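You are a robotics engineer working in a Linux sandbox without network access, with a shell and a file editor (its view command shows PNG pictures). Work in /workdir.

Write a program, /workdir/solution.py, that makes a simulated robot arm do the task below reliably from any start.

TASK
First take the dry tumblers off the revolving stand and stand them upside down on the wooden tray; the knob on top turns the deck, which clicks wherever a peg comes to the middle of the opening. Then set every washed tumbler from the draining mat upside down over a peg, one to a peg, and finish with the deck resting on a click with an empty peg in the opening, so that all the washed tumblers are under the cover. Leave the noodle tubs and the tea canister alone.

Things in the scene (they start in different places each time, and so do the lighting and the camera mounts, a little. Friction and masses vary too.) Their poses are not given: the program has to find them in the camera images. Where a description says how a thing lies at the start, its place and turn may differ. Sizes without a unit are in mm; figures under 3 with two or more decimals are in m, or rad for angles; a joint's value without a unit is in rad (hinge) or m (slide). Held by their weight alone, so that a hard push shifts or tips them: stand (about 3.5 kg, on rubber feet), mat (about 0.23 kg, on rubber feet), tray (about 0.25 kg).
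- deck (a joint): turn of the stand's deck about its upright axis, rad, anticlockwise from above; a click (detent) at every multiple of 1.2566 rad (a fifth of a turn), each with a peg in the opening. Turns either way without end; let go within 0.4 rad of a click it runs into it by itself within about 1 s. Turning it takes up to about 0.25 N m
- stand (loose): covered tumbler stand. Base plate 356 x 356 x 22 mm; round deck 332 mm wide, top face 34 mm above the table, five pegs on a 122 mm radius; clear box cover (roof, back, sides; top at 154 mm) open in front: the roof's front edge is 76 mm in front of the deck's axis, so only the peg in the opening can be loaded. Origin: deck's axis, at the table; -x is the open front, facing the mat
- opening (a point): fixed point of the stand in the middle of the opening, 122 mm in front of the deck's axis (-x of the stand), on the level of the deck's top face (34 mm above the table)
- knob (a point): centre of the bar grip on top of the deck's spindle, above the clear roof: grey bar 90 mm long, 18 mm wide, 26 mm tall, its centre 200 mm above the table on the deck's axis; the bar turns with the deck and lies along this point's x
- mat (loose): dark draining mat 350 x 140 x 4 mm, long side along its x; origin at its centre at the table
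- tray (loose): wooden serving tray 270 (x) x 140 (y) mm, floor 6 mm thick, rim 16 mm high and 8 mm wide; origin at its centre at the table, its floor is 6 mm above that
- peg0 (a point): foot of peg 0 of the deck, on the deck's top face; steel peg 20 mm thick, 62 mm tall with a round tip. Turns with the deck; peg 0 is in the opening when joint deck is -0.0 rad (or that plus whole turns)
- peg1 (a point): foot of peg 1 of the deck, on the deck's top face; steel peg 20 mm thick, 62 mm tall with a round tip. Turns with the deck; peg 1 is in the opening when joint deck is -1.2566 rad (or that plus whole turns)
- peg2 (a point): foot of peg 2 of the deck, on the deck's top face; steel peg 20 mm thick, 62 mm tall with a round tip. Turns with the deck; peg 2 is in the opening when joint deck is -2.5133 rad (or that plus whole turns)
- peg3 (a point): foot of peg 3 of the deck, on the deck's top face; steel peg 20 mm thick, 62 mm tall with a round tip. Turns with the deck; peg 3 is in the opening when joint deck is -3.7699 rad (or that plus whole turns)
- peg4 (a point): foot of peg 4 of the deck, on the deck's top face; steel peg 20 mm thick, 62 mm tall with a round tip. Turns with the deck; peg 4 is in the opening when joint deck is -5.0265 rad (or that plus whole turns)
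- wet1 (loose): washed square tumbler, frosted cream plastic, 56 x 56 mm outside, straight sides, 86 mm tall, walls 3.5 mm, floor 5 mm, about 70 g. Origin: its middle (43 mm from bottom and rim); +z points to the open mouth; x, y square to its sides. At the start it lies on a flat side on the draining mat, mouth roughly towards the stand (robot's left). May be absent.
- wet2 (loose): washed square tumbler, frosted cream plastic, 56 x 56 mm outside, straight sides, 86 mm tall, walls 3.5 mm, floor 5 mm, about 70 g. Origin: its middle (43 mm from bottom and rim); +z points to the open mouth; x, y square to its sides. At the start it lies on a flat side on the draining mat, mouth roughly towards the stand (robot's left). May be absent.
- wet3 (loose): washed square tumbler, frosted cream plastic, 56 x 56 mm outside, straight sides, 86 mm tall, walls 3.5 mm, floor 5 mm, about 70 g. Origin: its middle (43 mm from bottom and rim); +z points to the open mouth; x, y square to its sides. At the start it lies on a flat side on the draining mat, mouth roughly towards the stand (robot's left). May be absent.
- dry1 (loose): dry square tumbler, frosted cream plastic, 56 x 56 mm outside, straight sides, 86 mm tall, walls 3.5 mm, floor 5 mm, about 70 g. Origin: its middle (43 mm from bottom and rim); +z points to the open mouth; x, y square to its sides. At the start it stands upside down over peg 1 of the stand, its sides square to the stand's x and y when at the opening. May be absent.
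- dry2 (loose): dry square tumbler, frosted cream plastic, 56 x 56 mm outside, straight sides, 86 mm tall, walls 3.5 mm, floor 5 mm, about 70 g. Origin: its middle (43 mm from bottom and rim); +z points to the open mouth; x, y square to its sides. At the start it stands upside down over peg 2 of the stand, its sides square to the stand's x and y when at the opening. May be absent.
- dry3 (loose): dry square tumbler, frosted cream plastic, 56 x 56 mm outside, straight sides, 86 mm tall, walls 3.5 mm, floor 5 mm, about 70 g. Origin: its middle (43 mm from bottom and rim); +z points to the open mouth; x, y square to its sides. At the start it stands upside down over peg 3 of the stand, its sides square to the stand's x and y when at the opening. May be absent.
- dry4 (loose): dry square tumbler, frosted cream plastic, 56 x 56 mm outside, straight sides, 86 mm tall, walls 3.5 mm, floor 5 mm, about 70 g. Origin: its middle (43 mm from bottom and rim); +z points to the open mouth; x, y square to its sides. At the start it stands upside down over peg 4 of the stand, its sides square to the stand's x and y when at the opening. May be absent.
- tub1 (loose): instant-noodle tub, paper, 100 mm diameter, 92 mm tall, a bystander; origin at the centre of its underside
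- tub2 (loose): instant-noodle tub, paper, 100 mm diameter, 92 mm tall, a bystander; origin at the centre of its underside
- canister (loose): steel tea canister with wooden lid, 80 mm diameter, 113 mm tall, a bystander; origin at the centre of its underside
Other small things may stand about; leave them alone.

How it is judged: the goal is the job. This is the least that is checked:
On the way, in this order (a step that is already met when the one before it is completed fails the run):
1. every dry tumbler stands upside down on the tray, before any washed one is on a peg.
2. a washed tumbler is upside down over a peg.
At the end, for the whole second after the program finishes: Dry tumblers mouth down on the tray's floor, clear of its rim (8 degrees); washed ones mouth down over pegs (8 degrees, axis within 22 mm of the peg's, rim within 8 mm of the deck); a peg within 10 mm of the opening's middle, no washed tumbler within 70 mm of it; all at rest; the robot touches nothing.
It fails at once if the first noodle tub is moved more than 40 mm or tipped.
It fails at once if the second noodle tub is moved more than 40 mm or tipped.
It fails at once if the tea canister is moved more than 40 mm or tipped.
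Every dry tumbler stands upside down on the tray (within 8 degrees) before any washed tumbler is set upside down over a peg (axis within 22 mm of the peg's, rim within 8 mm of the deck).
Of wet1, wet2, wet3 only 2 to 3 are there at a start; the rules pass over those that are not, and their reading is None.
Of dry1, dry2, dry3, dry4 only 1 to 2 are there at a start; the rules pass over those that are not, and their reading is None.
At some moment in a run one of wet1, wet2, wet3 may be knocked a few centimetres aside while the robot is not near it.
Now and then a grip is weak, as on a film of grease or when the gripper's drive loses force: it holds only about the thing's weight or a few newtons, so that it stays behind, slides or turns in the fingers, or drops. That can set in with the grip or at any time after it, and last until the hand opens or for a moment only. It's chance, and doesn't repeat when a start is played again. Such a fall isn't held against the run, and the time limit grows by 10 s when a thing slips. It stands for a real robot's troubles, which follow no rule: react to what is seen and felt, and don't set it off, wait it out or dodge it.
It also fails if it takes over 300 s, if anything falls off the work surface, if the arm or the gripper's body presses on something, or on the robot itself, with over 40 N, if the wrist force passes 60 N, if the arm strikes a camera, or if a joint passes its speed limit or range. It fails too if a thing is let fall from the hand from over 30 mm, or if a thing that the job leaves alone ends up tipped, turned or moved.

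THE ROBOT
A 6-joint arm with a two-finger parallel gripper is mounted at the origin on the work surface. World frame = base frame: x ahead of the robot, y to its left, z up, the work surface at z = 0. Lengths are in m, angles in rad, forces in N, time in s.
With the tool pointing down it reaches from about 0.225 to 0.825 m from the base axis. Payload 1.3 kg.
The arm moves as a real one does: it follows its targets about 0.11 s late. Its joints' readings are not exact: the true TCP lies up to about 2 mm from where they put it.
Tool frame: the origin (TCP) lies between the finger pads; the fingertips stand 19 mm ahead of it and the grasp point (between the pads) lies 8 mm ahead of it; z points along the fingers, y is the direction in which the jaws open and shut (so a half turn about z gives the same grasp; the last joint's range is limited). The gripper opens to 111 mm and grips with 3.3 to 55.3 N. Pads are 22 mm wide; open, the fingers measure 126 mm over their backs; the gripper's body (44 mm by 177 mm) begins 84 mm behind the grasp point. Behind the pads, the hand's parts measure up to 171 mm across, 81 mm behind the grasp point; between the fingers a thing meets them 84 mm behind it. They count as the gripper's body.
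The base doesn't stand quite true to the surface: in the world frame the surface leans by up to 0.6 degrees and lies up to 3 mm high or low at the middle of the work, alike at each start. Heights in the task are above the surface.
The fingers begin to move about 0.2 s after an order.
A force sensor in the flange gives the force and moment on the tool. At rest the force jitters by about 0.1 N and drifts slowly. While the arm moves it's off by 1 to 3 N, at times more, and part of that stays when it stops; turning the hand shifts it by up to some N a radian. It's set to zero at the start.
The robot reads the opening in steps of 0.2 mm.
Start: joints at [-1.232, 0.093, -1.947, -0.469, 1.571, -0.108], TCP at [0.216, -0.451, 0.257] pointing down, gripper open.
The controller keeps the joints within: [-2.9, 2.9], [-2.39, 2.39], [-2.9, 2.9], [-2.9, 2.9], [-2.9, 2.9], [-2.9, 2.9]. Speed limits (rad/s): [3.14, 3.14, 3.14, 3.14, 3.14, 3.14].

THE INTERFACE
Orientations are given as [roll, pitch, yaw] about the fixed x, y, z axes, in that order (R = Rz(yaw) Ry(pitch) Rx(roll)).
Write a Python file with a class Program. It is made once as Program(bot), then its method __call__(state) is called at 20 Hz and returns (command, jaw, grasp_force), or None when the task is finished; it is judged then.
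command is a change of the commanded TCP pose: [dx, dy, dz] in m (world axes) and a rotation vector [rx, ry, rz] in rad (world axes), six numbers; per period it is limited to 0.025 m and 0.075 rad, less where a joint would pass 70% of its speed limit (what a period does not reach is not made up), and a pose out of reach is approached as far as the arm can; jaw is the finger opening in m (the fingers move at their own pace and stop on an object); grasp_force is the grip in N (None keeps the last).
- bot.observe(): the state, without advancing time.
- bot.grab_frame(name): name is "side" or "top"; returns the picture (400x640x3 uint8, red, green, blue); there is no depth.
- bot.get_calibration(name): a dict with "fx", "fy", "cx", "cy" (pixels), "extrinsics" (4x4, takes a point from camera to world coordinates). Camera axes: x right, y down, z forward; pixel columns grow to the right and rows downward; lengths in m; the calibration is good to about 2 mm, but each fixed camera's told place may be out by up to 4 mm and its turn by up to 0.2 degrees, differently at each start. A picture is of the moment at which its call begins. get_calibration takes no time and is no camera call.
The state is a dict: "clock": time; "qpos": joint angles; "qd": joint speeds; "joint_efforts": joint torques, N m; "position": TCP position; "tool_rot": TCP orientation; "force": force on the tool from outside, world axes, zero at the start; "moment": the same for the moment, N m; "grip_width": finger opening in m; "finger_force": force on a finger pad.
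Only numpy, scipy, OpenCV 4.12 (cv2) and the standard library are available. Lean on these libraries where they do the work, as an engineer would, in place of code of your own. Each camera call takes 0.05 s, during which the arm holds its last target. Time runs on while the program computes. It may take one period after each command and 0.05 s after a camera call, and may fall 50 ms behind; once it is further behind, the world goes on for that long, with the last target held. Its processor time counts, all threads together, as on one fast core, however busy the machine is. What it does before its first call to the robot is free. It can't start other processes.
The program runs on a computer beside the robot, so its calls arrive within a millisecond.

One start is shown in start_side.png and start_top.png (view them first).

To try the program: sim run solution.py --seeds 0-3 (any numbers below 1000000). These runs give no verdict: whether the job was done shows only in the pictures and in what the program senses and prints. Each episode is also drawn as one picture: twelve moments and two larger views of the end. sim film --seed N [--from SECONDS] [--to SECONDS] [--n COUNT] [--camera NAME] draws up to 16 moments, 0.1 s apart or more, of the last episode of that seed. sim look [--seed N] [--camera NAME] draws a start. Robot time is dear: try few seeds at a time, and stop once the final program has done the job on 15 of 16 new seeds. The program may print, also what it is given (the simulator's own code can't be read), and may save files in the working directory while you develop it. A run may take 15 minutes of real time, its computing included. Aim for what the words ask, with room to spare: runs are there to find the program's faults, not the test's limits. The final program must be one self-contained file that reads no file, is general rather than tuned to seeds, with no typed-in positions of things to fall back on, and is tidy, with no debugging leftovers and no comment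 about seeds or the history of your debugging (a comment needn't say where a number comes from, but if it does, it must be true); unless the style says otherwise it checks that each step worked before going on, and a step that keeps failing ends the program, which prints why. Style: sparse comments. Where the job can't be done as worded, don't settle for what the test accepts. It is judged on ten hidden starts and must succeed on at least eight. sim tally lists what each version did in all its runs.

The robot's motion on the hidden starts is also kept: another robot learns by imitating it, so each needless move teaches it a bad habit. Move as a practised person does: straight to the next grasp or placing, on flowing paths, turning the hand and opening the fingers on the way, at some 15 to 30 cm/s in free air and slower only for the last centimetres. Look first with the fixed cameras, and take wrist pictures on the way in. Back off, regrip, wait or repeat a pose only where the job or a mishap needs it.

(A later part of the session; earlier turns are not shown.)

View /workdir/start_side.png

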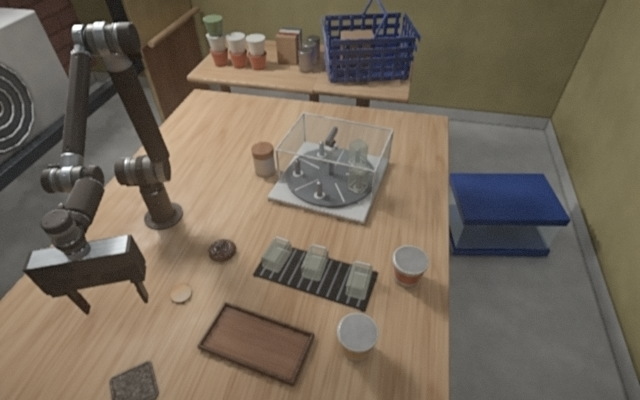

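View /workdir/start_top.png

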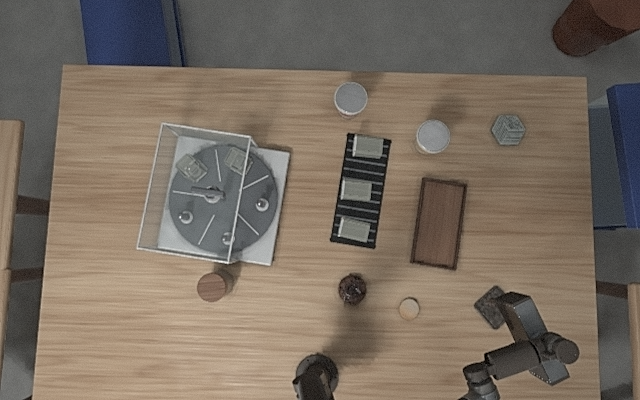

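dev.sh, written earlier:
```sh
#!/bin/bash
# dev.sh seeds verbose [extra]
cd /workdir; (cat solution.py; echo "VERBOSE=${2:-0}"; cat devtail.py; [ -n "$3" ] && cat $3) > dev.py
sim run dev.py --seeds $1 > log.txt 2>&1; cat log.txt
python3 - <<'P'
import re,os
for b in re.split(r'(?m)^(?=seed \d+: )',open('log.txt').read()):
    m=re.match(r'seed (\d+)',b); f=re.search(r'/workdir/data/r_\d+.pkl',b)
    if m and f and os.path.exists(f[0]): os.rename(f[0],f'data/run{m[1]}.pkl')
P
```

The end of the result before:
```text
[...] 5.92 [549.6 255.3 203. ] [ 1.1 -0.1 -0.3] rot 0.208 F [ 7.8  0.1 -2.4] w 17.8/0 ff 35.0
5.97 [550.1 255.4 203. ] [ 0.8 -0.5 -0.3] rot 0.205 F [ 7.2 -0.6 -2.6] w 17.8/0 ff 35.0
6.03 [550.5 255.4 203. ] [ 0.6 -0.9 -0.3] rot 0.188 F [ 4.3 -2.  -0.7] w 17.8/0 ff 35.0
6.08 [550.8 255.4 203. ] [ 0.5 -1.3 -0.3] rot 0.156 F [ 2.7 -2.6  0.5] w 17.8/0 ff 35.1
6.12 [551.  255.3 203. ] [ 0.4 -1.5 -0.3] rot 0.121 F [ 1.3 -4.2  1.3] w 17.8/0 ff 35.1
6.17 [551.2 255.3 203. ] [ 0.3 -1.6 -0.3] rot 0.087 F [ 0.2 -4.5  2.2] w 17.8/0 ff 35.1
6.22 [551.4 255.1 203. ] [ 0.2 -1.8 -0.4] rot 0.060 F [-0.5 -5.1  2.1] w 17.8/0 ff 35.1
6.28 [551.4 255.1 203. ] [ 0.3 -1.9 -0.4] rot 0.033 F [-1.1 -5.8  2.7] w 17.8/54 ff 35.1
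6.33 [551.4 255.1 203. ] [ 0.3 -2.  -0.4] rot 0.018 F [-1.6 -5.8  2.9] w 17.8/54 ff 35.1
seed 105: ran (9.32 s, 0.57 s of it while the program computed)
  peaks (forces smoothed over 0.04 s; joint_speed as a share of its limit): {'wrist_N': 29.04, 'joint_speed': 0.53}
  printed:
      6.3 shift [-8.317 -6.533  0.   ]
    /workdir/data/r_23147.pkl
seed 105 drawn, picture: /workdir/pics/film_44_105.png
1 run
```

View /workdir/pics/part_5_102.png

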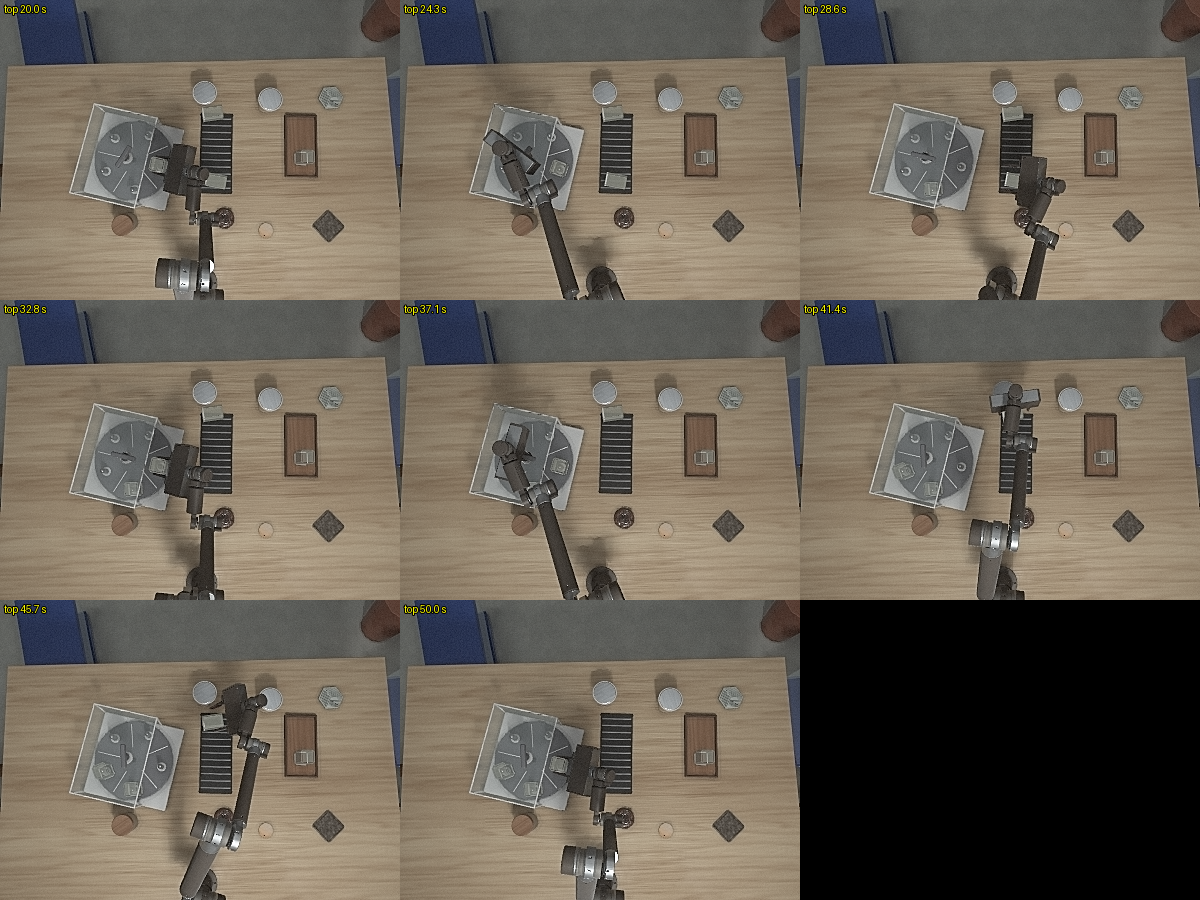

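```bash
cd /workdir; awk 'length>120' solution.py; wc -l solution.py; cat ends.py; sim run solution.py --seeds 200-207 > log.txt; grep -v drawn log.txt; python3 ends.py
```

```text
1393 solution.py
import re,cv2,numpy as np
fs=re.findall(r'seed (\d+) drawn, picture: (\S+)',open('log.txt').read());ims=[]
for s,f in fs:
    im=cv2.imread(f)[675:];im=np.hstack([im[60:340,60:540],im[90:450,760:1120][:0+360][40:320]]) if 0 else np.hstack([im[50:410,60:540],im[80:440,740:1140]]);im=np.ascontiguousarray(im);cv2.putText(im,s,(5,25),0,.9,(0,255,255),2);ims.append(im)
if len(ims)%2: ims.append(ims[0]*0)
cv2.imwrite('z1.png',np.vstack([np.hstack(ims[i:i+2]) for i in range(0,len(ims),2)]))
seed 200: ran (52.76 s, 0.61 s of it while the program computed)
  peaks (forces smoothed over 0.04 s; joint_speed as a share of its limit): {'wrist_N': 6.7, 'joint_speed': 0.54}
  printed:
    Done: dry tumblers on the tray, washed ones under the cover.
seed 201: ran (54.55 s, 0.85 s of it while the program computed)
  peaks (forces smoothed over 0.04 s; joint_speed as a share of its limit): {'wrist_N': 20.07, 'joint_speed': 0.51}
  printed:
    Done: dry tumblers on the tray, washed ones under the cover.
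seed 202: ran (52.27 s, 0.92 s of it while the program computed)
  peaks (forces smoothed over 0.04 s; joint_speed as a share of its limit): {'wrist_N': 14.14, 'joint_speed': 0.53}
  printed:
    Done: dry tumblers on the tray, washed ones under the cover.
seed 203: ran (14.17 s, 0.57 s of it while the program computed)
  peaks (forces smoothed over 0.04 s; joint_speed as a share of its limit): {'wrist_N': 9.11, 'joint_speed': 0.53}
  printed:
    Stopped: there is no free way for the arm.
seed 204: ran (41.07 s, 0.62 s of it while the program computed)
  peaks (forces smoothed over 0.04 s; joint_speed as a share of its limit): {'wrist_N': 12.71, 'joint_speed': 0.54}
  printed:
    Done: dry tumblers on the tray, washed ones under the cover.
seed 205: ran (40.06 s, 0.51 s of it while the program computed)
  peaks (forces smoothed over 0.04 s; joint_speed as a share of its limit): {'wrist_N': 7.65, 'joint_speed': 0.53}
  printed:
    Done: dry tumblers on the tray, washed ones under the cover.
seed 206: ran (52.6 s, 0.65 s of it while the program computed)
  peaks (forces smoothed over 0.04 s; joint_speed as a share of its limit): {'wrist_N': 15.53, 'joint_speed': 0.52}
  printed:
    Done: dry tumblers on the tray, washed ones under the cover.
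seed 207: ran (40.71 s, 0.81 s of it while the program computed)
  peaks (forces smoothed over 0.04 s; joint_speed as a share of its limit): {'wrist_N': 15.7, 'joint_speed': 0.54}
  printed:
    Done: dry tumblers on the tray, washed ones under the cover.
8 run
```

View /workdir/z1.png

```bash
cd /workdir; grep drawn log.txt; cat dev.sh; sed -n 1,700p solution.py
```

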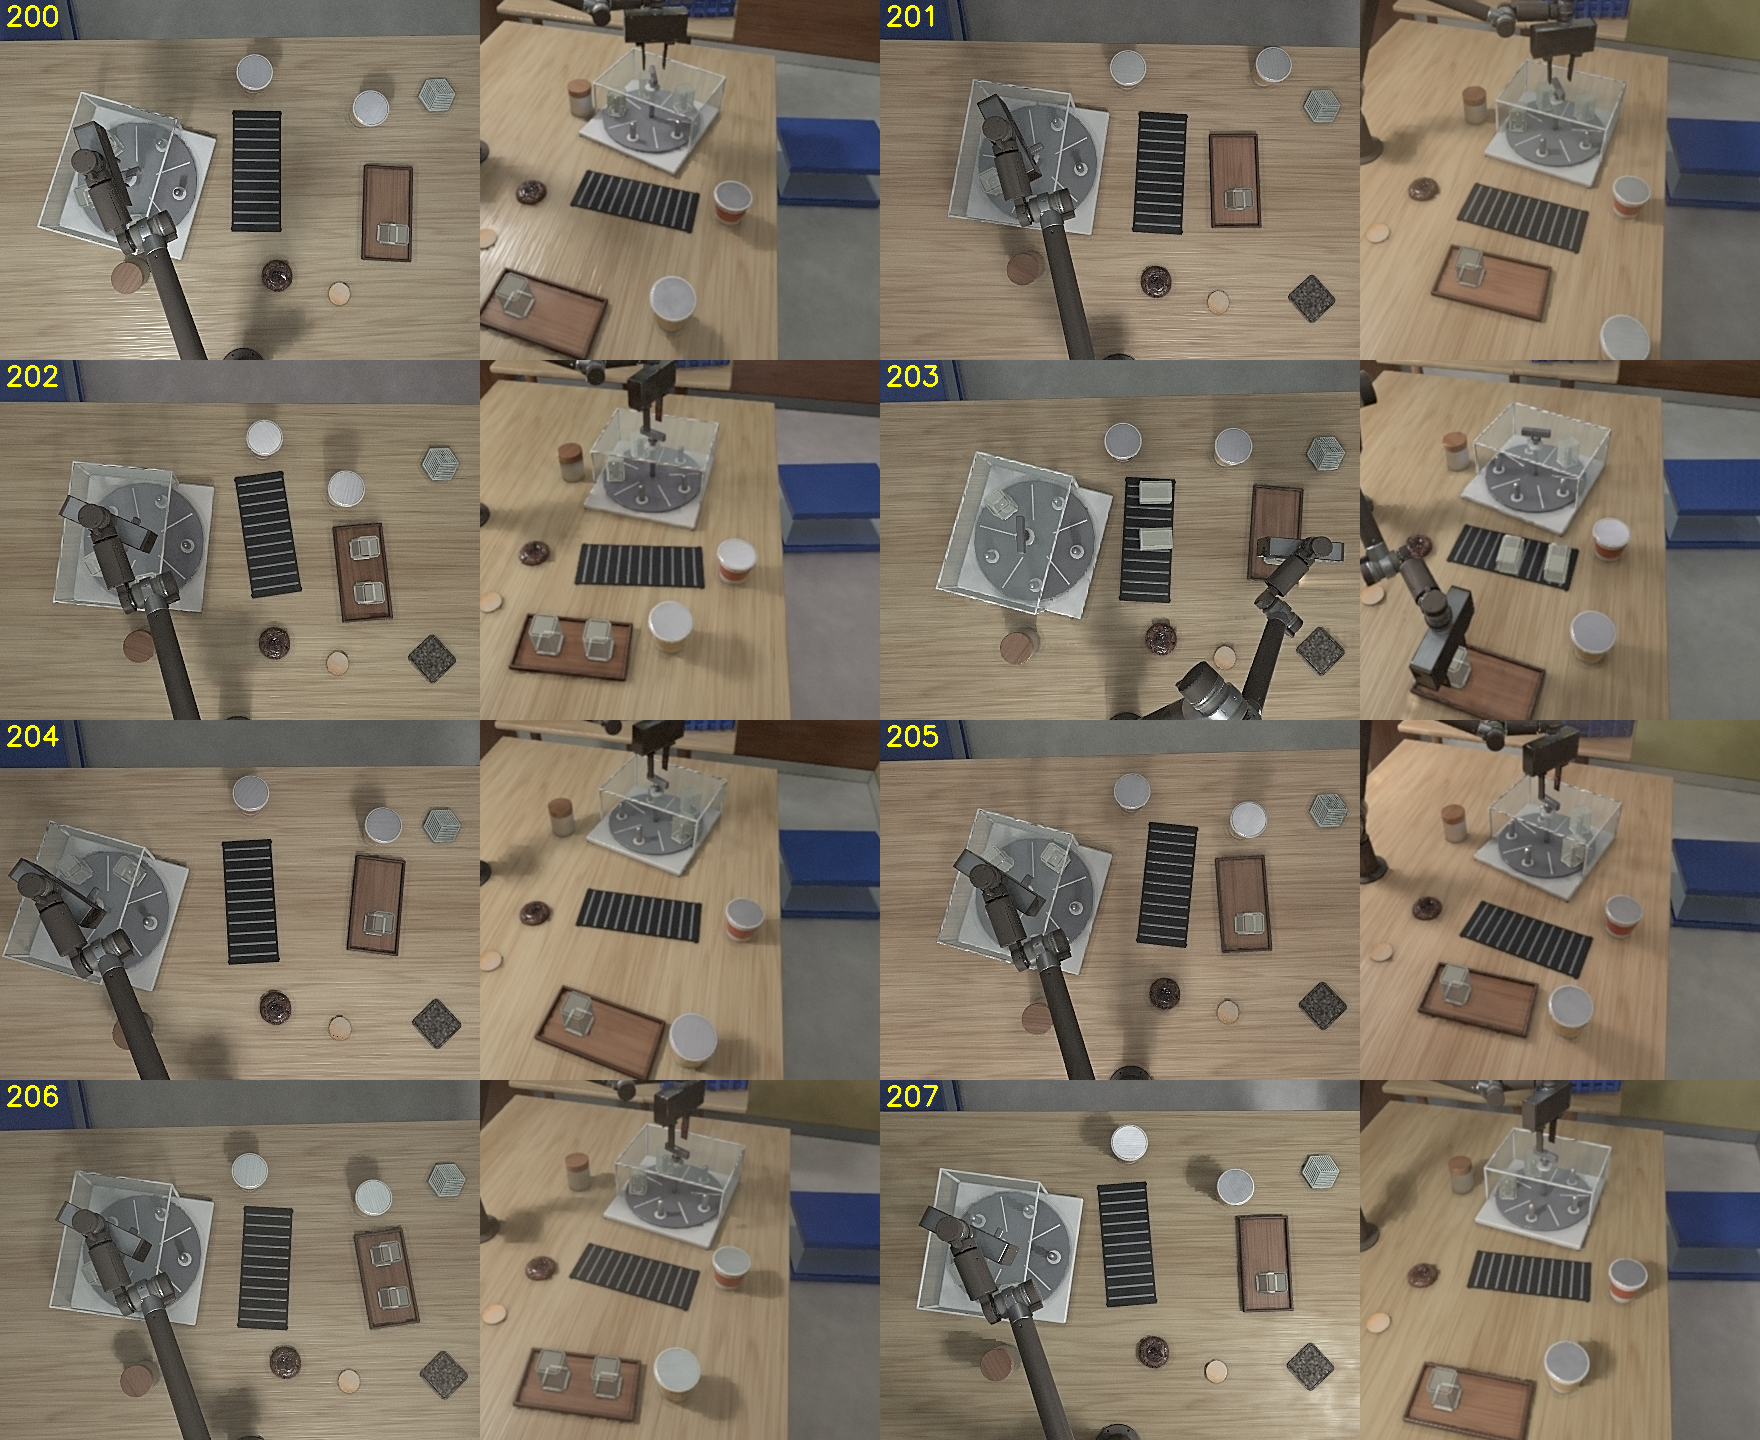

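```text
seed 200 drawn, picture: /workdir/pics/film_52_200.png
seed 201 drawn, picture: /workdir/pics/film_52_201.png
seed 202 drawn, picture: /workdir/pics/film_52_202.png
seed 203 drawn, picture: /workdir/pics/film_52_203.png
seed 204 drawn, picture: /workdir/pics/film_52_204.png
seed 205 drawn, picture: /workdir/pics/film_52_205.png
seed 206 drawn, picture: /workdir/pics/film_52_206.png
seed 207 drawn, picture: /workdir/pics/film_52_207.png
#!/bin/bash
# dev.sh seeds verbose [extra]
cd /workdir; (cat solution.py; echo "VERBOSE=${2:-0}"; cat devtail.py; [ -n "$3" ] && cat $3) > dev.py
sim run dev.py --seeds $1 > log.txt 2>&1; cat log.txt
python3 - <<'P'
import re,os
for b in re.split(r'(?m)^(?=seed \d+: )',open('log.txt').read()):
    m=re.match(r'seed (\d+)',b); f=re.search(r'/workdir/data/r_\d+.pkl',b)
    if m and f and os.path.exists(f[0]): os.rename(f[0],f'data/run{m[1]}.pkl')
P
"""Unload the dry tumblers from a revolving stand and load the washed ones.

All poses are in the frame of the work surface. A hand pose is that of the grasp point.
"""
from collections import Counter, deque
from dataclasses import dataclass, replace
from itertools import chain, islice, product

import cv2
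import numpy as np
from scipy.interpolate import BSpline
from scipy.ndimage import gaussian_filter1d, minimum_filter1d
from scipy.optimize import differential_evolution
from scipy.spatial.transform import Rotation, Slerp

cv2.setNumThreads(1)

PERIOD = 0.05
UP = np.array([0.0, 0.0, 1.0])
DOWNWARD = np.diag([1.0, -1.0, -1.0])

# The work surface in the base frame, measured by touching it with the fingertips.
SURFACE_ORIGIN = np.array([0.0, 0.0, 0.0008])
SURFACE_ROT = Rotation.from_rotvec([-0.0088, -0.0046, 0.0]).as_matrix()

# Link lengths, fitted to the robot's joint and TCP readings.
SHOULDER, SIDESTEP, UPPER_ARM, FOREARM, WRIST_LINK, TOOL = 0.206, 0.0536, 0.4106, 0.3373, 0.1582, 0.2048
GRASP_AHEAD = 0.008
START_JOINTS = np.array([-1.232, 0.093, -1.947, -0.469, 1.571, -0.108])
JOINT_LOW = np.array([-2.8, -2.3, -2.82, -2.5, 0.4, -2.86])
JOINT_HIGH = np.array([2.8, 2.3, -0.3, 1.4, 2.74, 2.86])

CLICK = 2 * np.pi / 5
PLATE_HALF, PLATE_TOP = 0.178, 0.022
DECK_RADIUS, DECK_TOP = 0.166, 0.034
PEG_CIRCLE, PEG_RADIUS, PEG_HEIGHT = 0.122, 0.010, 0.062
ROOF_FRONT, ROOF_TOP = -0.076, 0.154
KNOB_HALF, KNOB_HEIGHT = np.array([0.045, 0.009, 0.013]), 0.200
MAT_HALF = np.array([0.175, 0.070, 0.002])
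TRAY_HALF, TRAY_FLOOR, TRAY_RIM = np.array([0.135, 0.070, 0.008]), 0.006, 0.008
TUMBLER_HALF = np.array([0.028, 0.028, 0.043])
TUB_HEIGHT, CANISTER_HEIGHT, CLUTTER_HEIGHT = 0.092, 0.113, 0.045

CORNERS = np.array(list(product((-1.0, 1.0), repeat=3)))
TUMBLER_POINTS = np.array(list(product((-1, 0, 1), repeat=3))) * TUMBLER_HALF
FACES = [(0, 1, 3, 2), (4, 6, 7, 5), (0, 4, 5, 1), (2, 3, 7, 6), (0, 2, 6, 4), (1, 5, 7, 3)]
EDGES = np.array([(i, i | bit) for i in range(8) for bit in (1, 2, 4) if not i & bit])
FACE_EDGES = np.array([[sum(int((f[k - 1], f[k]) == (a, b)) - int((f[k - 1], f[k]) == (b, a)) for k in range(4))
                        for a, b in EDGES] for f in FACES], float)


class Mishap(Exception):
    """A step did not work; the scene needs a fresh look."""


class GiveUp(Exception):
    """The job cannot go on."""


# ---------------------------------------------------------------- geometry

def rot(axis, angle):
    vectors = np.outer(angle, np.eye(3)["xyz".index(axis)])
    return Rotation.from_rotvec(vectors).as_matrix().reshape(*np.shape(angle), 3, 3)


def wrap(angle, period=2 * np.pi):
    return (angle + period / 2) % period - period / 2


def norm(v):
    return np.linalg.norm(v, axis=-1)


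def place(p, R, points):
    """Local points of one pose or of many poses, in the outer frame."""
    return p[..., None, :] + points @ np.swapaxes(R, -1, -2)


def planar(params, height=0.0):
    """Poses from rows of (x, y, yaw)."""
    params = np.asarray(params, float)
    return params * [1, 1, 0] + height * UP, rot("z", params[..., 2])


def lying(yaw):
    """Orientation of a tumbler on its side with the mouth towards yaw."""
    return rot("z", yaw) @ rot("y", np.pi / 2)


def inverted(yaw):
    return rot("z", yaw) @ DOWNWARD


def ring(radius, height, count=40):
    angle = np.linspace(0, 2 * np.pi, count, endpoint=False)
    return np.c_[radius * np.cos(angle), radius * np.sin(angle), np.full(count, height)]


def outline(x0, x1, half_width, height, count=20):
    corners = np.array([[x0, -half_width, height], [x1, -half_width, height],
                        [x1, half_width, height], [x0, half_width, height]])
    return np.linspace(corners, np.roll(corners, 1, axis=0), count, endpoint=False).reshape(-1, 3)


def half_height(R):
    return np.abs(R[..., 2, :]) @ TUMBLER_HALF


def maximise(score, centre, reach, rounds=20, population=12):
    """Best parameters within reach of centre; score takes one row per candidate."""
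    centre, reach = np.asarray(centre, float), np.asarray(reach, float)
    result = differential_evolution(lambda x: -score(x.T), np.c_[centre - reach, centre + reach], x0=centre,
                                    maxiter=rounds, popsize=population, tol=0, polish=False, rng=0,
                                    mutation=(0.4, 0.9), recombination=0.9, vectorized=True, updating="deferred")
    return result.x, -result.fun


@dataclass
class Solid:
    """A box, optionally grown sideways by a radius, which makes cylinders too."""
    p: np.ndarray
    R: np.ndarray
    half: np.ndarray
    radius: float = 0.0

    def corners(self):
        return place(self.p, self.R, CORNERS * self.half)

    def distance(self, points):
        d = np.abs((points - self.p) @ self.R) - self.half
        x, y, z = d[..., 0], d[..., 1], d[..., 2]
        flat = np.hypot(np.maximum(x, 0), np.maximum(y, 0)) + np.minimum(np.maximum(x, y), 0) - self.radius
        return np.hypot(np.maximum(flat, 0), np.maximum(z, 0)) + np.minimum(np.maximum(flat, z), 0)

    def covers(self, points, margin=0.0):
        level = points * [1, 1, 0] + self.p[2] * UP
        return Solid(self.p, self.R, self.half + UP, self.radius).distance(level) < margin


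def cylinder(xy, radius, top):
    return Solid(np.array([xy[0], xy[1], top / 2]), np.eye(3), UP * top / 2, radius)


# ---------------------------------------------------------------- the arm's shape

def forward(q):
    """TCP pose in the base frame."""
    base = rot("z", q[0])
    pitches = np.cumsum([q[1], -q[2], q[3]])
    links = np.array([UPPER_ARM, FOREARM, WRIST_LINK])
    wrist = base @ [links @ np.sin(pitches), SIDESTEP, SHOULDER + links @ np.cos(pitches)]
    R = base @ rot("y", pitches[2]) @ rot("z", q[4]) @ rot("y", -q[5]) @ [[0, -1, 0], [0, 0, -1], [1, 0, 0]]
    return wrist + TOOL * R[:, 2], R


def joints(P, R):
    """Elbow-up joint angles for many hand poses."""
    x, z = R[:, :, 0], R[:, :, 2]
    wrist = P - (TOOL + GRASP_AHEAD) * z
    q1 = np.arctan2(wrist[:, 1], wrist[:, 0]) - np.arcsin(SIDESTEP / np.maximum(norm(wrist[:, :2]), SIDESTEP))
    base = rot("z", q1)
    wrist, x, z = (np.einsum("nij,ni->nj", base, v) for v in (wrist, x, z))
    q5 = np.arccos(np.clip(-z[:, 1], -1, 1))
    pitch = np.arctan2(-z[:, 2], z[:, 0])
    out = wrist[:, 0] - WRIST_LINK * np.sin(pitch)
    high = wrist[:, 2] - SHOULDER - WRIST_LINK * np.cos(pitch)
    bend = np.arccos(np.clip((out**2 + high**2 - UPPER_ARM**2 - FOREARM**2) / (2 * UPPER_ARM * FOREARM), -1, 1))
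    q2 = np.arctan2(out, high) - np.arctan2(FOREARM * np.sin(bend), UPPER_ARM + FOREARM * np.cos(bend))
    x = np.einsum("nij,ni->nj", rot("y", pitch) @ rot("z", q5), x)
    return np.c_[q1, q2, -bend, pitch - q2 - bend, q5, np.arctan2(-x[:, 0], x[:, 2])]


def in_range(q):
    return np.all((q > JOINT_LOW) & (q < JOINT_HIGH), axis=-1)


def arm_spine(q):
    """Points along the wrist and forearm: wrist centre, joint 4, the end of its housing, forearm end, elbow."""
    pitches = np.cumsum(q[:, 1:4] * [1, -1, 1], axis=1)
    links = np.array([UPPER_ARM, FOREARM, WRIST_LINK])
    out = np.cumsum(links * np.sin(pitches), axis=1)[:, [2, 1, 1, 1, 0]]
    high = np.cumsum(links * np.cos(pitches), axis=1)[:, [2, 1, 1, 1, 0]] + SHOULDER
    side = np.broadcast_to(SIDESTEP - np.array([0, 0, 0.10, 0.07, 0.07]), out.shape)
    return np.stack([out, side, high], axis=-1) @ np.swapaxes(rot("z", q[:, 0]), 1, 2)


def arm_spheres(P, R, q, jaw):
    """Spheres on the fingers, the gripper's body, the wrist and the forearm."""
    finger = jaw / 2 + 0.004
    hand = np.array([(x, y, z, 0.004) for x in (-0.008, 0.008) for y in (-finger, finger)
                     for z in (0.008, -0.010, -0.030, -0.055)]
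                    + [(x, y, z, 0.010) for x in (-0.018, 0.018) for y in np.linspace(-0.085, 0.085, 7)
                       for z in (-0.086, -0.150)]
                    + [(0, y, -0.115, 0.024) for y in np.linspace(-0.07, 0.07, 5)]
                    + [(0, 0, z, 0.036) for z in (-0.175, -0.245)])
    blend = np.array([[1, 0, 0, 0, 0], [0.67, 0.33, 0, 0, 0], [0.33, 0.67, 0, 0, 0], [0, 1, 0, 0, 0],
                      [0, 0.5, 0.5, 0, 0], [0, 0, 1, 0, 0], [0, 0, 0, 0.8, 0.2], [0, 0, 0, 0.6, 0.4]])
    centres = np.concatenate([place(P, R, hand[:, :3]), blend @ arm_spine(q)], axis=1)
    return centres, np.r_[hand[:, 3], np.full(len(blend), 0.042)]


def clearance(centres, radii, solids):
    """Least gap to the surface and the solids, for each row of spheres."""
    gap = centres[..., 2] - radii
    low, high = centres.min(axis=(0, 1)), centres.max(axis=(0, 1))
    for solid in solids:
        extent = np.abs(solid.R) @ solid.half + [solid.radius, solid.radius, 0] + 0.06
        if np.all(solid.p + extent > low) and np.all(solid.p - extent < high):
            gap = np.minimum(gap, solid.distance(centres) - radii)
    return gap.min(axis=-1)


# ---------------------------------------------------------------- pictures

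class Camera:
    def __init__(self, bot, name):
        self.bot, self.name = bot, name
        cal = bot.get_calibration(name)
        extrinsics = np.asarray(cal["extrinsics"])
        self.R = SURFACE_ROT.T @ extrinsics[:3, :3]
        self.p = SURFACE_ROT.T @ (extrinsics[:3, 3] - SURFACE_ORIGIN)
        self.focal, self.centre = np.array([cal["fx"], cal["fy"]]), np.array([cal["cx"], cal["cy"]])
        self.background = self.tumbler_colour = None

    def shoot(self, frames=1):
        """Takes a picture, and notes where the hand is and what the arm hides."""
        state = self.bot.observe()
        self.image = np.mean([self.bot.grab_frame(self.name) for _ in range(frames)], axis=0, dtype=np.float32)
        self.hand = p, R = hand_pose(state)
        self.hidden = self.mask(place(p, R, CORNERS * [0.024, 0.090, 0.040] - 0.120 * UP))
        for side in (-1, 1):
            middle = [0, side * (state["grip_width"] / 2 + 0.004), -0.036]
            self.hidden |= self.mask(place(p, R, CORNERS * [0.012, 0.005, 0.048] + middle))
        spine = arm_spine(np.asarray(state["qpos"])[None])[0]
        bones = np.vstack([p - 0.17 * R[:, 2], p - 0.24 * R[:, 2], spine, SHOULDER * UP, np.zeros(3)])
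        for a, b in zip(bones, bones[1:]):
            width = 0.095 * self.focal[0] / min(norm(a - self.p), norm(b - self.p))
            ends = self.project(np.array([a, b])).round().astype(int).tolist()
            cv2.line(self.hidden, ends[0], ends[1], 1, int(width))
        self.colour = colour_features(self.image)

    def project(self, points):
        local = (points - self.p) @ self.R
        return local[..., :2] / local[..., 2:] * self.focal + self.centre

    def sample(self, image, points):
        return lookup(image, self.project(points))

    def mask(self, points, grow=0):
        mask = np.zeros(self.image.shape[:2], np.uint8)
        hull = cv2.convexHull((self.project(points) * 16).round().astype(np.int32))
        cv2.fillConvexPoly(mask, hull, 1, shift=4)
        if grow:
            cv2.polylines(mask, [hull], True, 1, 2 * grow + 1, shift=4)
        return mask

    def ridges(self):
        grey = np.log(self.image.mean(axis=2) + 20)
        return np.clip(cv2.GaussianBlur(grey, (0, 0), 0.8) - cv2.GaussianBlur(grey, (0, 0), 2.2), -0.15, 0.15)

    def evidence(self, window, others):
        """Per pixel of a window: how much it looks like a tumbler (0 to 1), and how much it can tell."""
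        behind = self.background[window]
        axis, change = self.tumbler_colour - behind, self.colour[window] - behind
        contrast = np.einsum("ijk,ijk->ij", axis, axis)
        share = np.einsum("ijk,ijk->ij", axis, change) / (contrast + 1e-5)
        stray = norm(change - np.clip(share, 0, 1.1)[..., None] * axis)
        likeness = np.clip(share, 0, 1) * np.clip(2 - stray / 0.045, 0, 1)
        hidden = self.hidden.copy()
        for other in others:
            hidden |= self.mask(other.corners())
        return likeness, np.minimum(contrast / 0.07**2, 1) * (1 - hidden[window])


def hand_pose(state):
    R = SURFACE_ROT.T @ Rotation.from_euler("xyz", state["tool_rot"]).as_matrix()
    return SURFACE_ROT.T @ (state["position"] - SURFACE_ORIGIN) + GRASP_AHEAD * R[:, 2], R


def lookup(image, pixels):
    grid = pixels.reshape(-1, pixels.shape[-2], 2).astype(np.float32)
    values = cv2.remap(image, grid, None, cv2.INTER_LINEAR, borderMode=cv2.BORDER_REPLICATE)
    return values.reshape(pixels.shape[:-1] + image.shape[2:])


def colour_features(image):
    """Log brightness (weighted down, as shadows change it), redness and yellowness."""
    red, green, blue = cv2.split(cv2.GaussianBlur(image, (0, 0), 0.7))
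    grey = (red + green + blue) / 3 + 20
    return cv2.merge([0.12 * np.log(grey), (red - green) / grey, 1.5 * (green - blue) / grey])


class Silhouette:
    """Scores tumbler poses near a point in one picture, summing inside their outlines by Green's theorem."""
    THRESHOLD = 0.38
    STEPS = ((np.arange(10) + 0.5) / 10)[:, None]

    def __init__(self, camera, near, reach, others):
        self.camera = camera
        pixels = camera.project(near + CORNERS * (reach + 0.05))
        size = np.array(camera.image.shape[1::-1])
        self.origin = np.clip(pixels.min(axis=0), 0, size - 2).astype(int)
        end = np.clip(pixels.max(axis=0), self.origin + 2, size).astype(int)
        likeness, weight = camera.evidence(np.s_[self.origin[1]:end[1], self.origin[0]:end[0]], others)
        layers = np.dstack([likeness * weight, weight, np.ones_like(weight)])
        self.running = (np.cumsum(layers, axis=1) - layers / 2).astype(np.float32)

    def totals(self, P, R, grow=0.0):
        """Summed likeness, weight and area inside the outline, which the six faces cover twice."""
        corners = CORNERS * (TUMBLER_HALF - [0.001, 0.001, 0] + grow)
        pixels = self.camera.project(place(P, R, corners)) - self.origin
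        start, run = pixels[:, EDGES[:, 0]], pixels[:, EDGES[:, 1]] - pixels[:, EDGES[:, 0]]
        along = (start[:, :, None] + run[:, :, None] * self.STEPS).reshape(len(P), -1, 2)
        edges = lookup(self.running, along).reshape(len(P), 12, -1, 3).mean(axis=2) * run[..., 1:]
< truncated lines 334-438 >
        """How sharply the long sides of the knob's bar show if the deck stands at this angle."""
        R, total = rot("z", self.stand_yaw + deck), 0.0
        spine = np.outer(np.r_[-0.042:-0.02:6j, 0.02:0.042:6j], R[:, 0]) + self.stand + KNOB_HEIGHT * UP
        for camera in self.cameras:
            across = np.cross(R[:, 0], spine[0] - camera.p)
            across *= 0.02 / norm(across)
            left, middle, right = (camera.sample(camera.colour, spine + k * across) for k in (-1, 0, 1))
            in_view = camera.sample(camera.hidden, spine) == 0
            total += np.mean(np.minimum(norm(middle - left), norm(middle - right)) * in_view)
        return total

    def find_mat_and_tray(self):
        view, yaws = self.plan_view(0.005), np.radians(np.arange(-90, 90, 6))
        rough, mat_contrast = self.match(self.greyness(view) * (0.5 + self.darkness(view)) / 1.5, MAT_HALF, yaws=yaws,
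                                         allowed=norm(self.grid - self.stand) > 0.22)
        inner, outer = (outline(-MAT_HALF[0] - g, MAT_HALF[0] + g, MAT_HALF[1] + g, 0.003) for g in (-0.004, 0.004))

        def brightness(params, points):
            return self.top.sample(self.top.colour, place(*planar(params), points))[..., 0].mean(axis=-1)

        pose, _ = maximise(lambda x: brightness(x, outer) - brightness(x, inner), rough, [0.015, 0.015, 0.1])
        self.mat = Solid(*planar(pose, MAT_HALF[2]), MAT_HALF)

        redness = np.clip((view[..., 1] - self.wood[1]) / 0.05, -0.3, 1)
        rough, tray_contrast = self.match(np.maximum(redness, self.darkness(view) * (1 - self.greyness(view))),
                                          TRAY_HALF, yaws=yaws)
        rim = outline(-TRAY_HALF[0] + 0.004, TRAY_HALF[0] - 0.004, TRAY_HALF[1] - 0.004, 0.012)
        pose, _ = maximise(lambda x: -brightness(x, rim), rough, [0.02, 0.02, 0.12])
        self.tray = Solid(*planar(pose, TRAY_HALF[2]), TRAY_HALF)
        if min(mat_contrast, tray_contrast) < 0.25:
            raise GiveUp("the mat or the tray is not to be seen")

    def find_bystanders(self):
        height = 0.09
        view = self.plan_view(height)
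        known = self.top.hidden.copy()
        for solid in (self.plate(), self.cover(), self.mat, self.tray):
            known |= self.top.mask(solid.corners(), grow=1)
        odd = (self.greyness(view) > 0.6) | (self.darkness(view) > 0.9) | (view[..., 1] > self.wood[1] + 0.035)
        odd &= self.top.sample(known, self.grid + height * UP) == 0
        odd = cv2.morphologyEx(odd.astype(np.uint8), cv2.MORPH_CLOSE, np.ones((3, 3)))
        depth = cv2.distanceTransform(odd, cv2.DIST_L2, 5) * self.CELL
        peaks = (depth == cv2.dilate(depth, np.ones((9, 9)))) & (depth > 0.014) & (depth < 0.07)
        self.bystanders = []
        for cell in map(tuple, np.argwhere(peaks & (norm(self.grid) < 0.92))):
            radius = depth[cell]
            colour = np.median(view[norm(self.grid - self.grid[cell]) < radius], axis=0)
            if radius < 0.03 or self.darkness(colour) > 0.8:
                top = CLUTTER_HEIGHT
            else:
                top = TUB_HEIGHT if self.greyness(colour) > 0.6 else CANISTER_HEIGHT
            ray = self.grid[cell] + height * UP - self.top.p
            centre = self.top.p + ray * (top - self.top.p[2]) / ray[2]
            if not any(other.covers(centre) for other in self.bystanders):
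                self.bystanders.append(cylinder(centre, radius + 0.009, top + 0.005))

    def find_tumblers(self):
        height = 2 * MAT_HALF[2] + TUMBLER_HALF[0]
        view = self.plan_view(height + 0.015)
        pale = self.greyness(view) * (1 - self.darkness(view))
        allowed = self.mat.covers(self.grid, -0.005)
        towards = self.stand - self.mat.p
        across = self.mat.R[:, 1] * np.sign(towards @ self.mat.R[:, 1])
        yaws = np.arctan2(across[1], across[0]) + np.radians(np.arange(-40, 41, 10))
        self.tumblers = []
        for _ in range(3):
            pose, contrast = self.match(pale, TUMBLER_HALF[::-1], yaws=yaws, allowed=allowed)
            if contrast > 0.4:
                self.tumblers.append(Tumbler(True, planar(pose, height)[0], lying(pose[2])))
                allowed &= norm((self.grid - pose)[..., :2]) > 0.055
        if not self.tumblers:
            raise GiveUp("no washed tumbler is to be seen on the mat")

        pegged = [Tumbler(False, *self.seat(peg), peg) for peg in range(5)]
        for camera in self.cameras:
            cores = [camera.mask(Solid(t.p - 0.015 * t.R[:, 2], t.R, TUMBLER_HALF / 2).corners())
                     for t in self.tumblers]
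            camera.tumbler_colour = np.median(camera.colour[np.any(cores, axis=0)], axis=0)
            self.learn_background(camera, self.tumblers + pegged)
        self.tumblers += [t for t in pegged if self.sighting(t, [self.top]).inside > 0.3]
        for camera in self.cameras:
            self.learn_background(camera, self.tumblers)
        for tumbler in self.tumblers:
            if tumbler.washed:
                self.refit(tumbler)

    def learn_background(self, camera, tumblers):
        """The present picture with these tumblers painted over in the colour of what lies behind them."""
        parts = [self.mat.corners(), self.plate().corners(), self.cover().corners(),
                 self.stand + ring(DECK_RADIUS, DECK_TOP),
                 place(self.stand, rot("z", self.stand_yaw), outline(ROOF_FRONT, PLATE_HALF, PLATE_HALF, ROOF_TOP, 1))]
        region = sum(camera.mask(points) << bit for bit, points in enumerate(parts))
        hole = np.any([camera.mask(t.solid().corners(), grow=3) for t in tumblers], axis=0)
        nearby = cv2.dilate(hole.astype(np.uint8), np.ones((31, 31))).astype(bool) & ~hole
        camera.background = camera.colour.copy()
        for label in np.unique(region[hole]):
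            source = nearby & (region == label)
            camera.background[hole & (region == label)] = np.median(
                camera.colour[source if source.any() else nearby], axis=0)
        wood = np.median(camera.colour[nearby & (region == 0)], axis=0)
        camera.background[cv2.dilate(camera.hidden, np.ones((7, 7))) > 0] = wood

    # -- the model

    def plate(self):
        return Solid(self.stand + PLATE_TOP / 2 * UP, rot("z", self.stand_yaw),
                     np.array([PLATE_HALF, PLATE_HALF, PLATE_TOP / 2]))

    def cover(self):
        R = rot("z", self.stand_yaw)
        return Solid(self.stand + R @ [(PLATE_HALF + ROOF_FRONT) / 2, 0, (ROOF_TOP + PLATE_TOP) / 2], R,
                     np.array([(PLATE_HALF - ROOF_FRONT) / 2, PLATE_HALF, (ROOF_TOP - PLATE_TOP) / 2]))

    def knob(self):
        return Solid(self.stand + KNOB_HEIGHT * UP, rot("z", self.stand_yaw + self.deck), KNOB_HALF)

    def seat(self, peg):
        """Pose of a tumbler upside down over this peg."""
        yaw = self.stand_yaw + self.deck + peg * CLICK
        return self.stand + rot("z", yaw) @ [-PEG_CIRCLE, 0, DECK_TOP + TUMBLER_HALF[2]], inverted(yaw)

    def front_peg(self):
        return round(-self.deck / CLICK) % 5

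    def on_click(self):
        return abs(wrap(self.deck, CLICK)) < 0.05

    def occupant(self, peg):
        return next((t for t in self.tumblers if t.peg == peg), None)

    def others(self, tumbler):
        return [t.solid() for t in self.tumblers if t is not tumbler]

    def obstacles(self, without=None):
        peg = cylinder(self.seat(self.front_peg())[0], PEG_RADIUS, DECK_TOP + PEG_HEIGHT)
        return [self.plate(), self.cover(), self.knob(), cylinder(self.stand, 0.024, KNOB_HEIGHT - 0.03), peg,
                cylinder(self.stand, DECK_RADIUS, DECK_TOP), self.mat, self.tray,
                *self.bystanders, *self.others(without)]

    def floor(self, points):
        """Height of what a tumbler would rest on at these places."""
        levels = [(cylinder(self.stand, DECK_RADIUS, DECK_TOP), DECK_TOP), (self.plate(), PLATE_TOP),
                  (self.tray, TRAY_FLOOR), (self.mat, 2 * MAT_HALF[2])]
        return np.select([solid.covers(points) for solid, _ in levels], [top for _, top in levels], 0.0)

    def on_tray(self, tumbler):
        corners = tumbler.solid().corners()
        return tumbler.R[2, 2] < -0.99 and self.tray.covers(corners, -TRAY_RIM - 0.002).all()

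    def shift(self, offset):
        """Moves all that was seen, cameras included, to agree with what was felt."""
        self.stand = self.stand + offset
        for thing in (*self.cameras, self.mat, self.tray, *self.bystanders, *self.tumblers):
            thing.p = thing.p + offset

    def turn_deck(self, angle):
        turn = rot("z", angle)
        self.deck += angle
        for tumbler in self.tumblers:
            if tumbler.peg is not None:
                tumbler.p, tumbler.R = self.stand + turn @ (tumbler.p - self.stand), turn @ tumbler.R

    # -- later looks

    def sighting(self, tumbler, cameras=None):
        views = [Silhouette(camera, tumbler.p, 0.015, self.others(tumbler)) for camera in cameras or self.cameras]
        inside, snug, wide = (sum(view.totals(tumbler.p[None], tumbler.R[None], grow)[0] for view in views)
                              for grow in (0.0, 0.004, 0.014))
        around = wide - snug
        return Sighting(inside[0] / max(inside[1], 1), around[0] / max(around[1], 1), inside[1] / max(inside[2], 1))

    def refit(self, tumbler):
        """Slides and turns a resting tumbler to fit the pictures."""
        views = [Silhouette(camera, tumbler.p, 0.02, self.others(tumbler)) for camera in self.cameras]

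        def poses(params):
            P, R = planar(params)
            return P + tumbler.p, R @ tumbler.R

        def score(params):
            P, R = poses(params)
            return sum(weight * view.score(P, R) for weight, view in zip((1, 0.5), views)) - 100 * norm(params[:, :2])

        tumbler.p, tumbler.R = poses(maximise(score, np.zeros(3), [0.018, 0.018, 0.35], 12)[0])

    def look(self, frames=1):
        for camera in self.cameras:
            camera.shoot(frames)

    def track(self, tumbler):
        """Follows a resting tumbler that may have been knocked aside; False if it is in view but does not fit."""
        seen = self.sighting(tumbler)
        if tumbler.peg is not None:
            return seen.in_view < 0.45 or seen.inside > 0.25
        if seen.in_view < 0.3:
            return True
        was = replace(tumbler)
        self.refit(tumbler)
        seen = self.sighting(tumbler)
        if seen.fits() and norm(tumbler.p - was.p) < 0.01:
            if seen.in_view > 0.8 and self.mouth_evidence(tumbler) < -20:
                tumbler.R = tumbler.R @ DOWNWARD
            return True
        if self.locate(tumbler):
            in_view, toppled = self.sighting(tumbler).in_view, abs(tumbler.R[2, 2] - was.R[2, 2]) > 0.1
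            if in_view > (0.8 if toppled else 0.4) and norm(tumbler.p - was.p) < 0.15:
                return True
        tumbler.p, tumbler.R, tumbler.peg = was.p, was.R, was.peg
        return False

    def astray(self, tumblers):
        """Those that cannot be tracked, even once their neighbours have been."""
        doubtful = [t for t in tumblers if not self.track(t)]
        return [t for t in doubtful if not self.track(t)]

    def dry_ones_stand(self):
        dry = [t for t in self.tumblers if not t.washed]
        return not self.astray(dry) and all(self.on_tray(t) for t in dry)

    def seen_grip(self, tumbler, grip):
        """The grip as the pictures show it; the given one, unless another fits clearly better."""
        views = [Silhouette(camera, camera.hand[0], 0.05, self.others(tumbler)) for camera in self.cameras]

        def score(grips):
            return sum(view.score(*held_pose(*view.camera.hand, grips)) for view in views)

        def steadied(grips):
            return score(grips) - norm((grips - grip) * [8, 300, 300])

        best, value = maximise(steadied, grip, [1.0, 0.04, 0.04], rounds=18)
        change = np.abs(best - grip)
        clearly_better = value - score(grip[None])[0] > 0.08 * abs(value) + 5
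        leeway = 1 if tumbler.washed else 2.5
        return best if clearly_better and max(change[0] / 0.2, norm(change[1:]) / 0.011) > leeway else grip

    def locate(self, tumbler):
        """Searches the whole table for a tumbler that fell or was knocked over."""
        others, votes = self.others(tumbler), 0
        spots = self.grid[None] + np.array([0.03, 0.05, 0.07, ROOF_TOP + 0.03])[:, None, None, None] * UP
        for camera in self.cameras:
            likeness, weight = camera.evidence(np.s_[:, :], others)
            votes = votes + camera.sample(cv2.GaussianBlur((likeness * weight).astype(np.float32), (0, 0), 4), spots)
        votes -= 0.3 * norm(spots - tumbler.p)
        votes[-1] -= ~self.cover().covers(self.grid)
        near = spots[np.unravel_index(votes.argmax(), votes.shape)]
        views = [Silhouette(camera, near, 0.04, others) for camera in self.cameras]

        def fit(poses, centre, reach, rounds):
            params, value = maximise(lambda x: sum(view.score(*poses(x)) for view in views), centre, reach, rounds)
            return value, *poses(params)

        def flat(orientation):
            def poses(params):
                P, R = planar(params)[0], orientation(params[..., 2])
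                floor = ROOF_TOP if near[2] > ROOF_TOP else self.floor(P)
                return P + (floor + half_height(R))[..., None] * UP, R
            return fit(poses, near * [1, 1, 0], [0.03, 0.03, np.pi / 2], 30)

        def leaning(p, R):
            return fit(lambda x: (p + x[..., :3], Rotation.from_rotvec(x[..., 3:]).as_matrix() @ R),
                       np.zeros(6), [0.02, 0.02, 0.025, 0.7, 0.7, 0.7], 40)

        flats = [flat(lying), flat(inverted)]
        level = max(flats, key=lambda found: found[0])
        tilted = max((leaning(*found[1:]) for found in flats), key=lambda found: found[0])
        former_axis = tumbler.R[:, 2]
        body = place(level[1] + 0.006 * UP, level[2], TUMBLER_POINTS)[None]
        could_lean = clearance(body, 0.0, self.obstacles(tumbler))[0] < 0
        _, tumbler.p, tumbler.R = tilted if level[0] < (0.96 if could_lean else 0.9) * tilted[0] else level
        if self.mouth_evidence(tumbler) + 6 * former_axis @ tumbler.R[:, 2] < 0:
            tumbler.R = tumbler.R @ DOWNWARD
        tumbler.tumbled = True
        tumbler.peg = next((peg for peg in range(5) if tumbler.R[2, 2] < -0.97
                            and norm(tumbler.p - self.seat(peg)[0]) < 0.022), None)
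        return self.sighting(tumbler).inside > 0.4

    def mouth_evidence(self, tumbler):
        """Positive if the mouth is at the supposed end: its lip shows as a thin bright line."""
        ends = np.array([[outline(-half, half, half, sign * height, 8)
                          for half, height in product((0.024, 0.027), (0.038, 0.041, 0.044))] for sign in (1, -1)])
```

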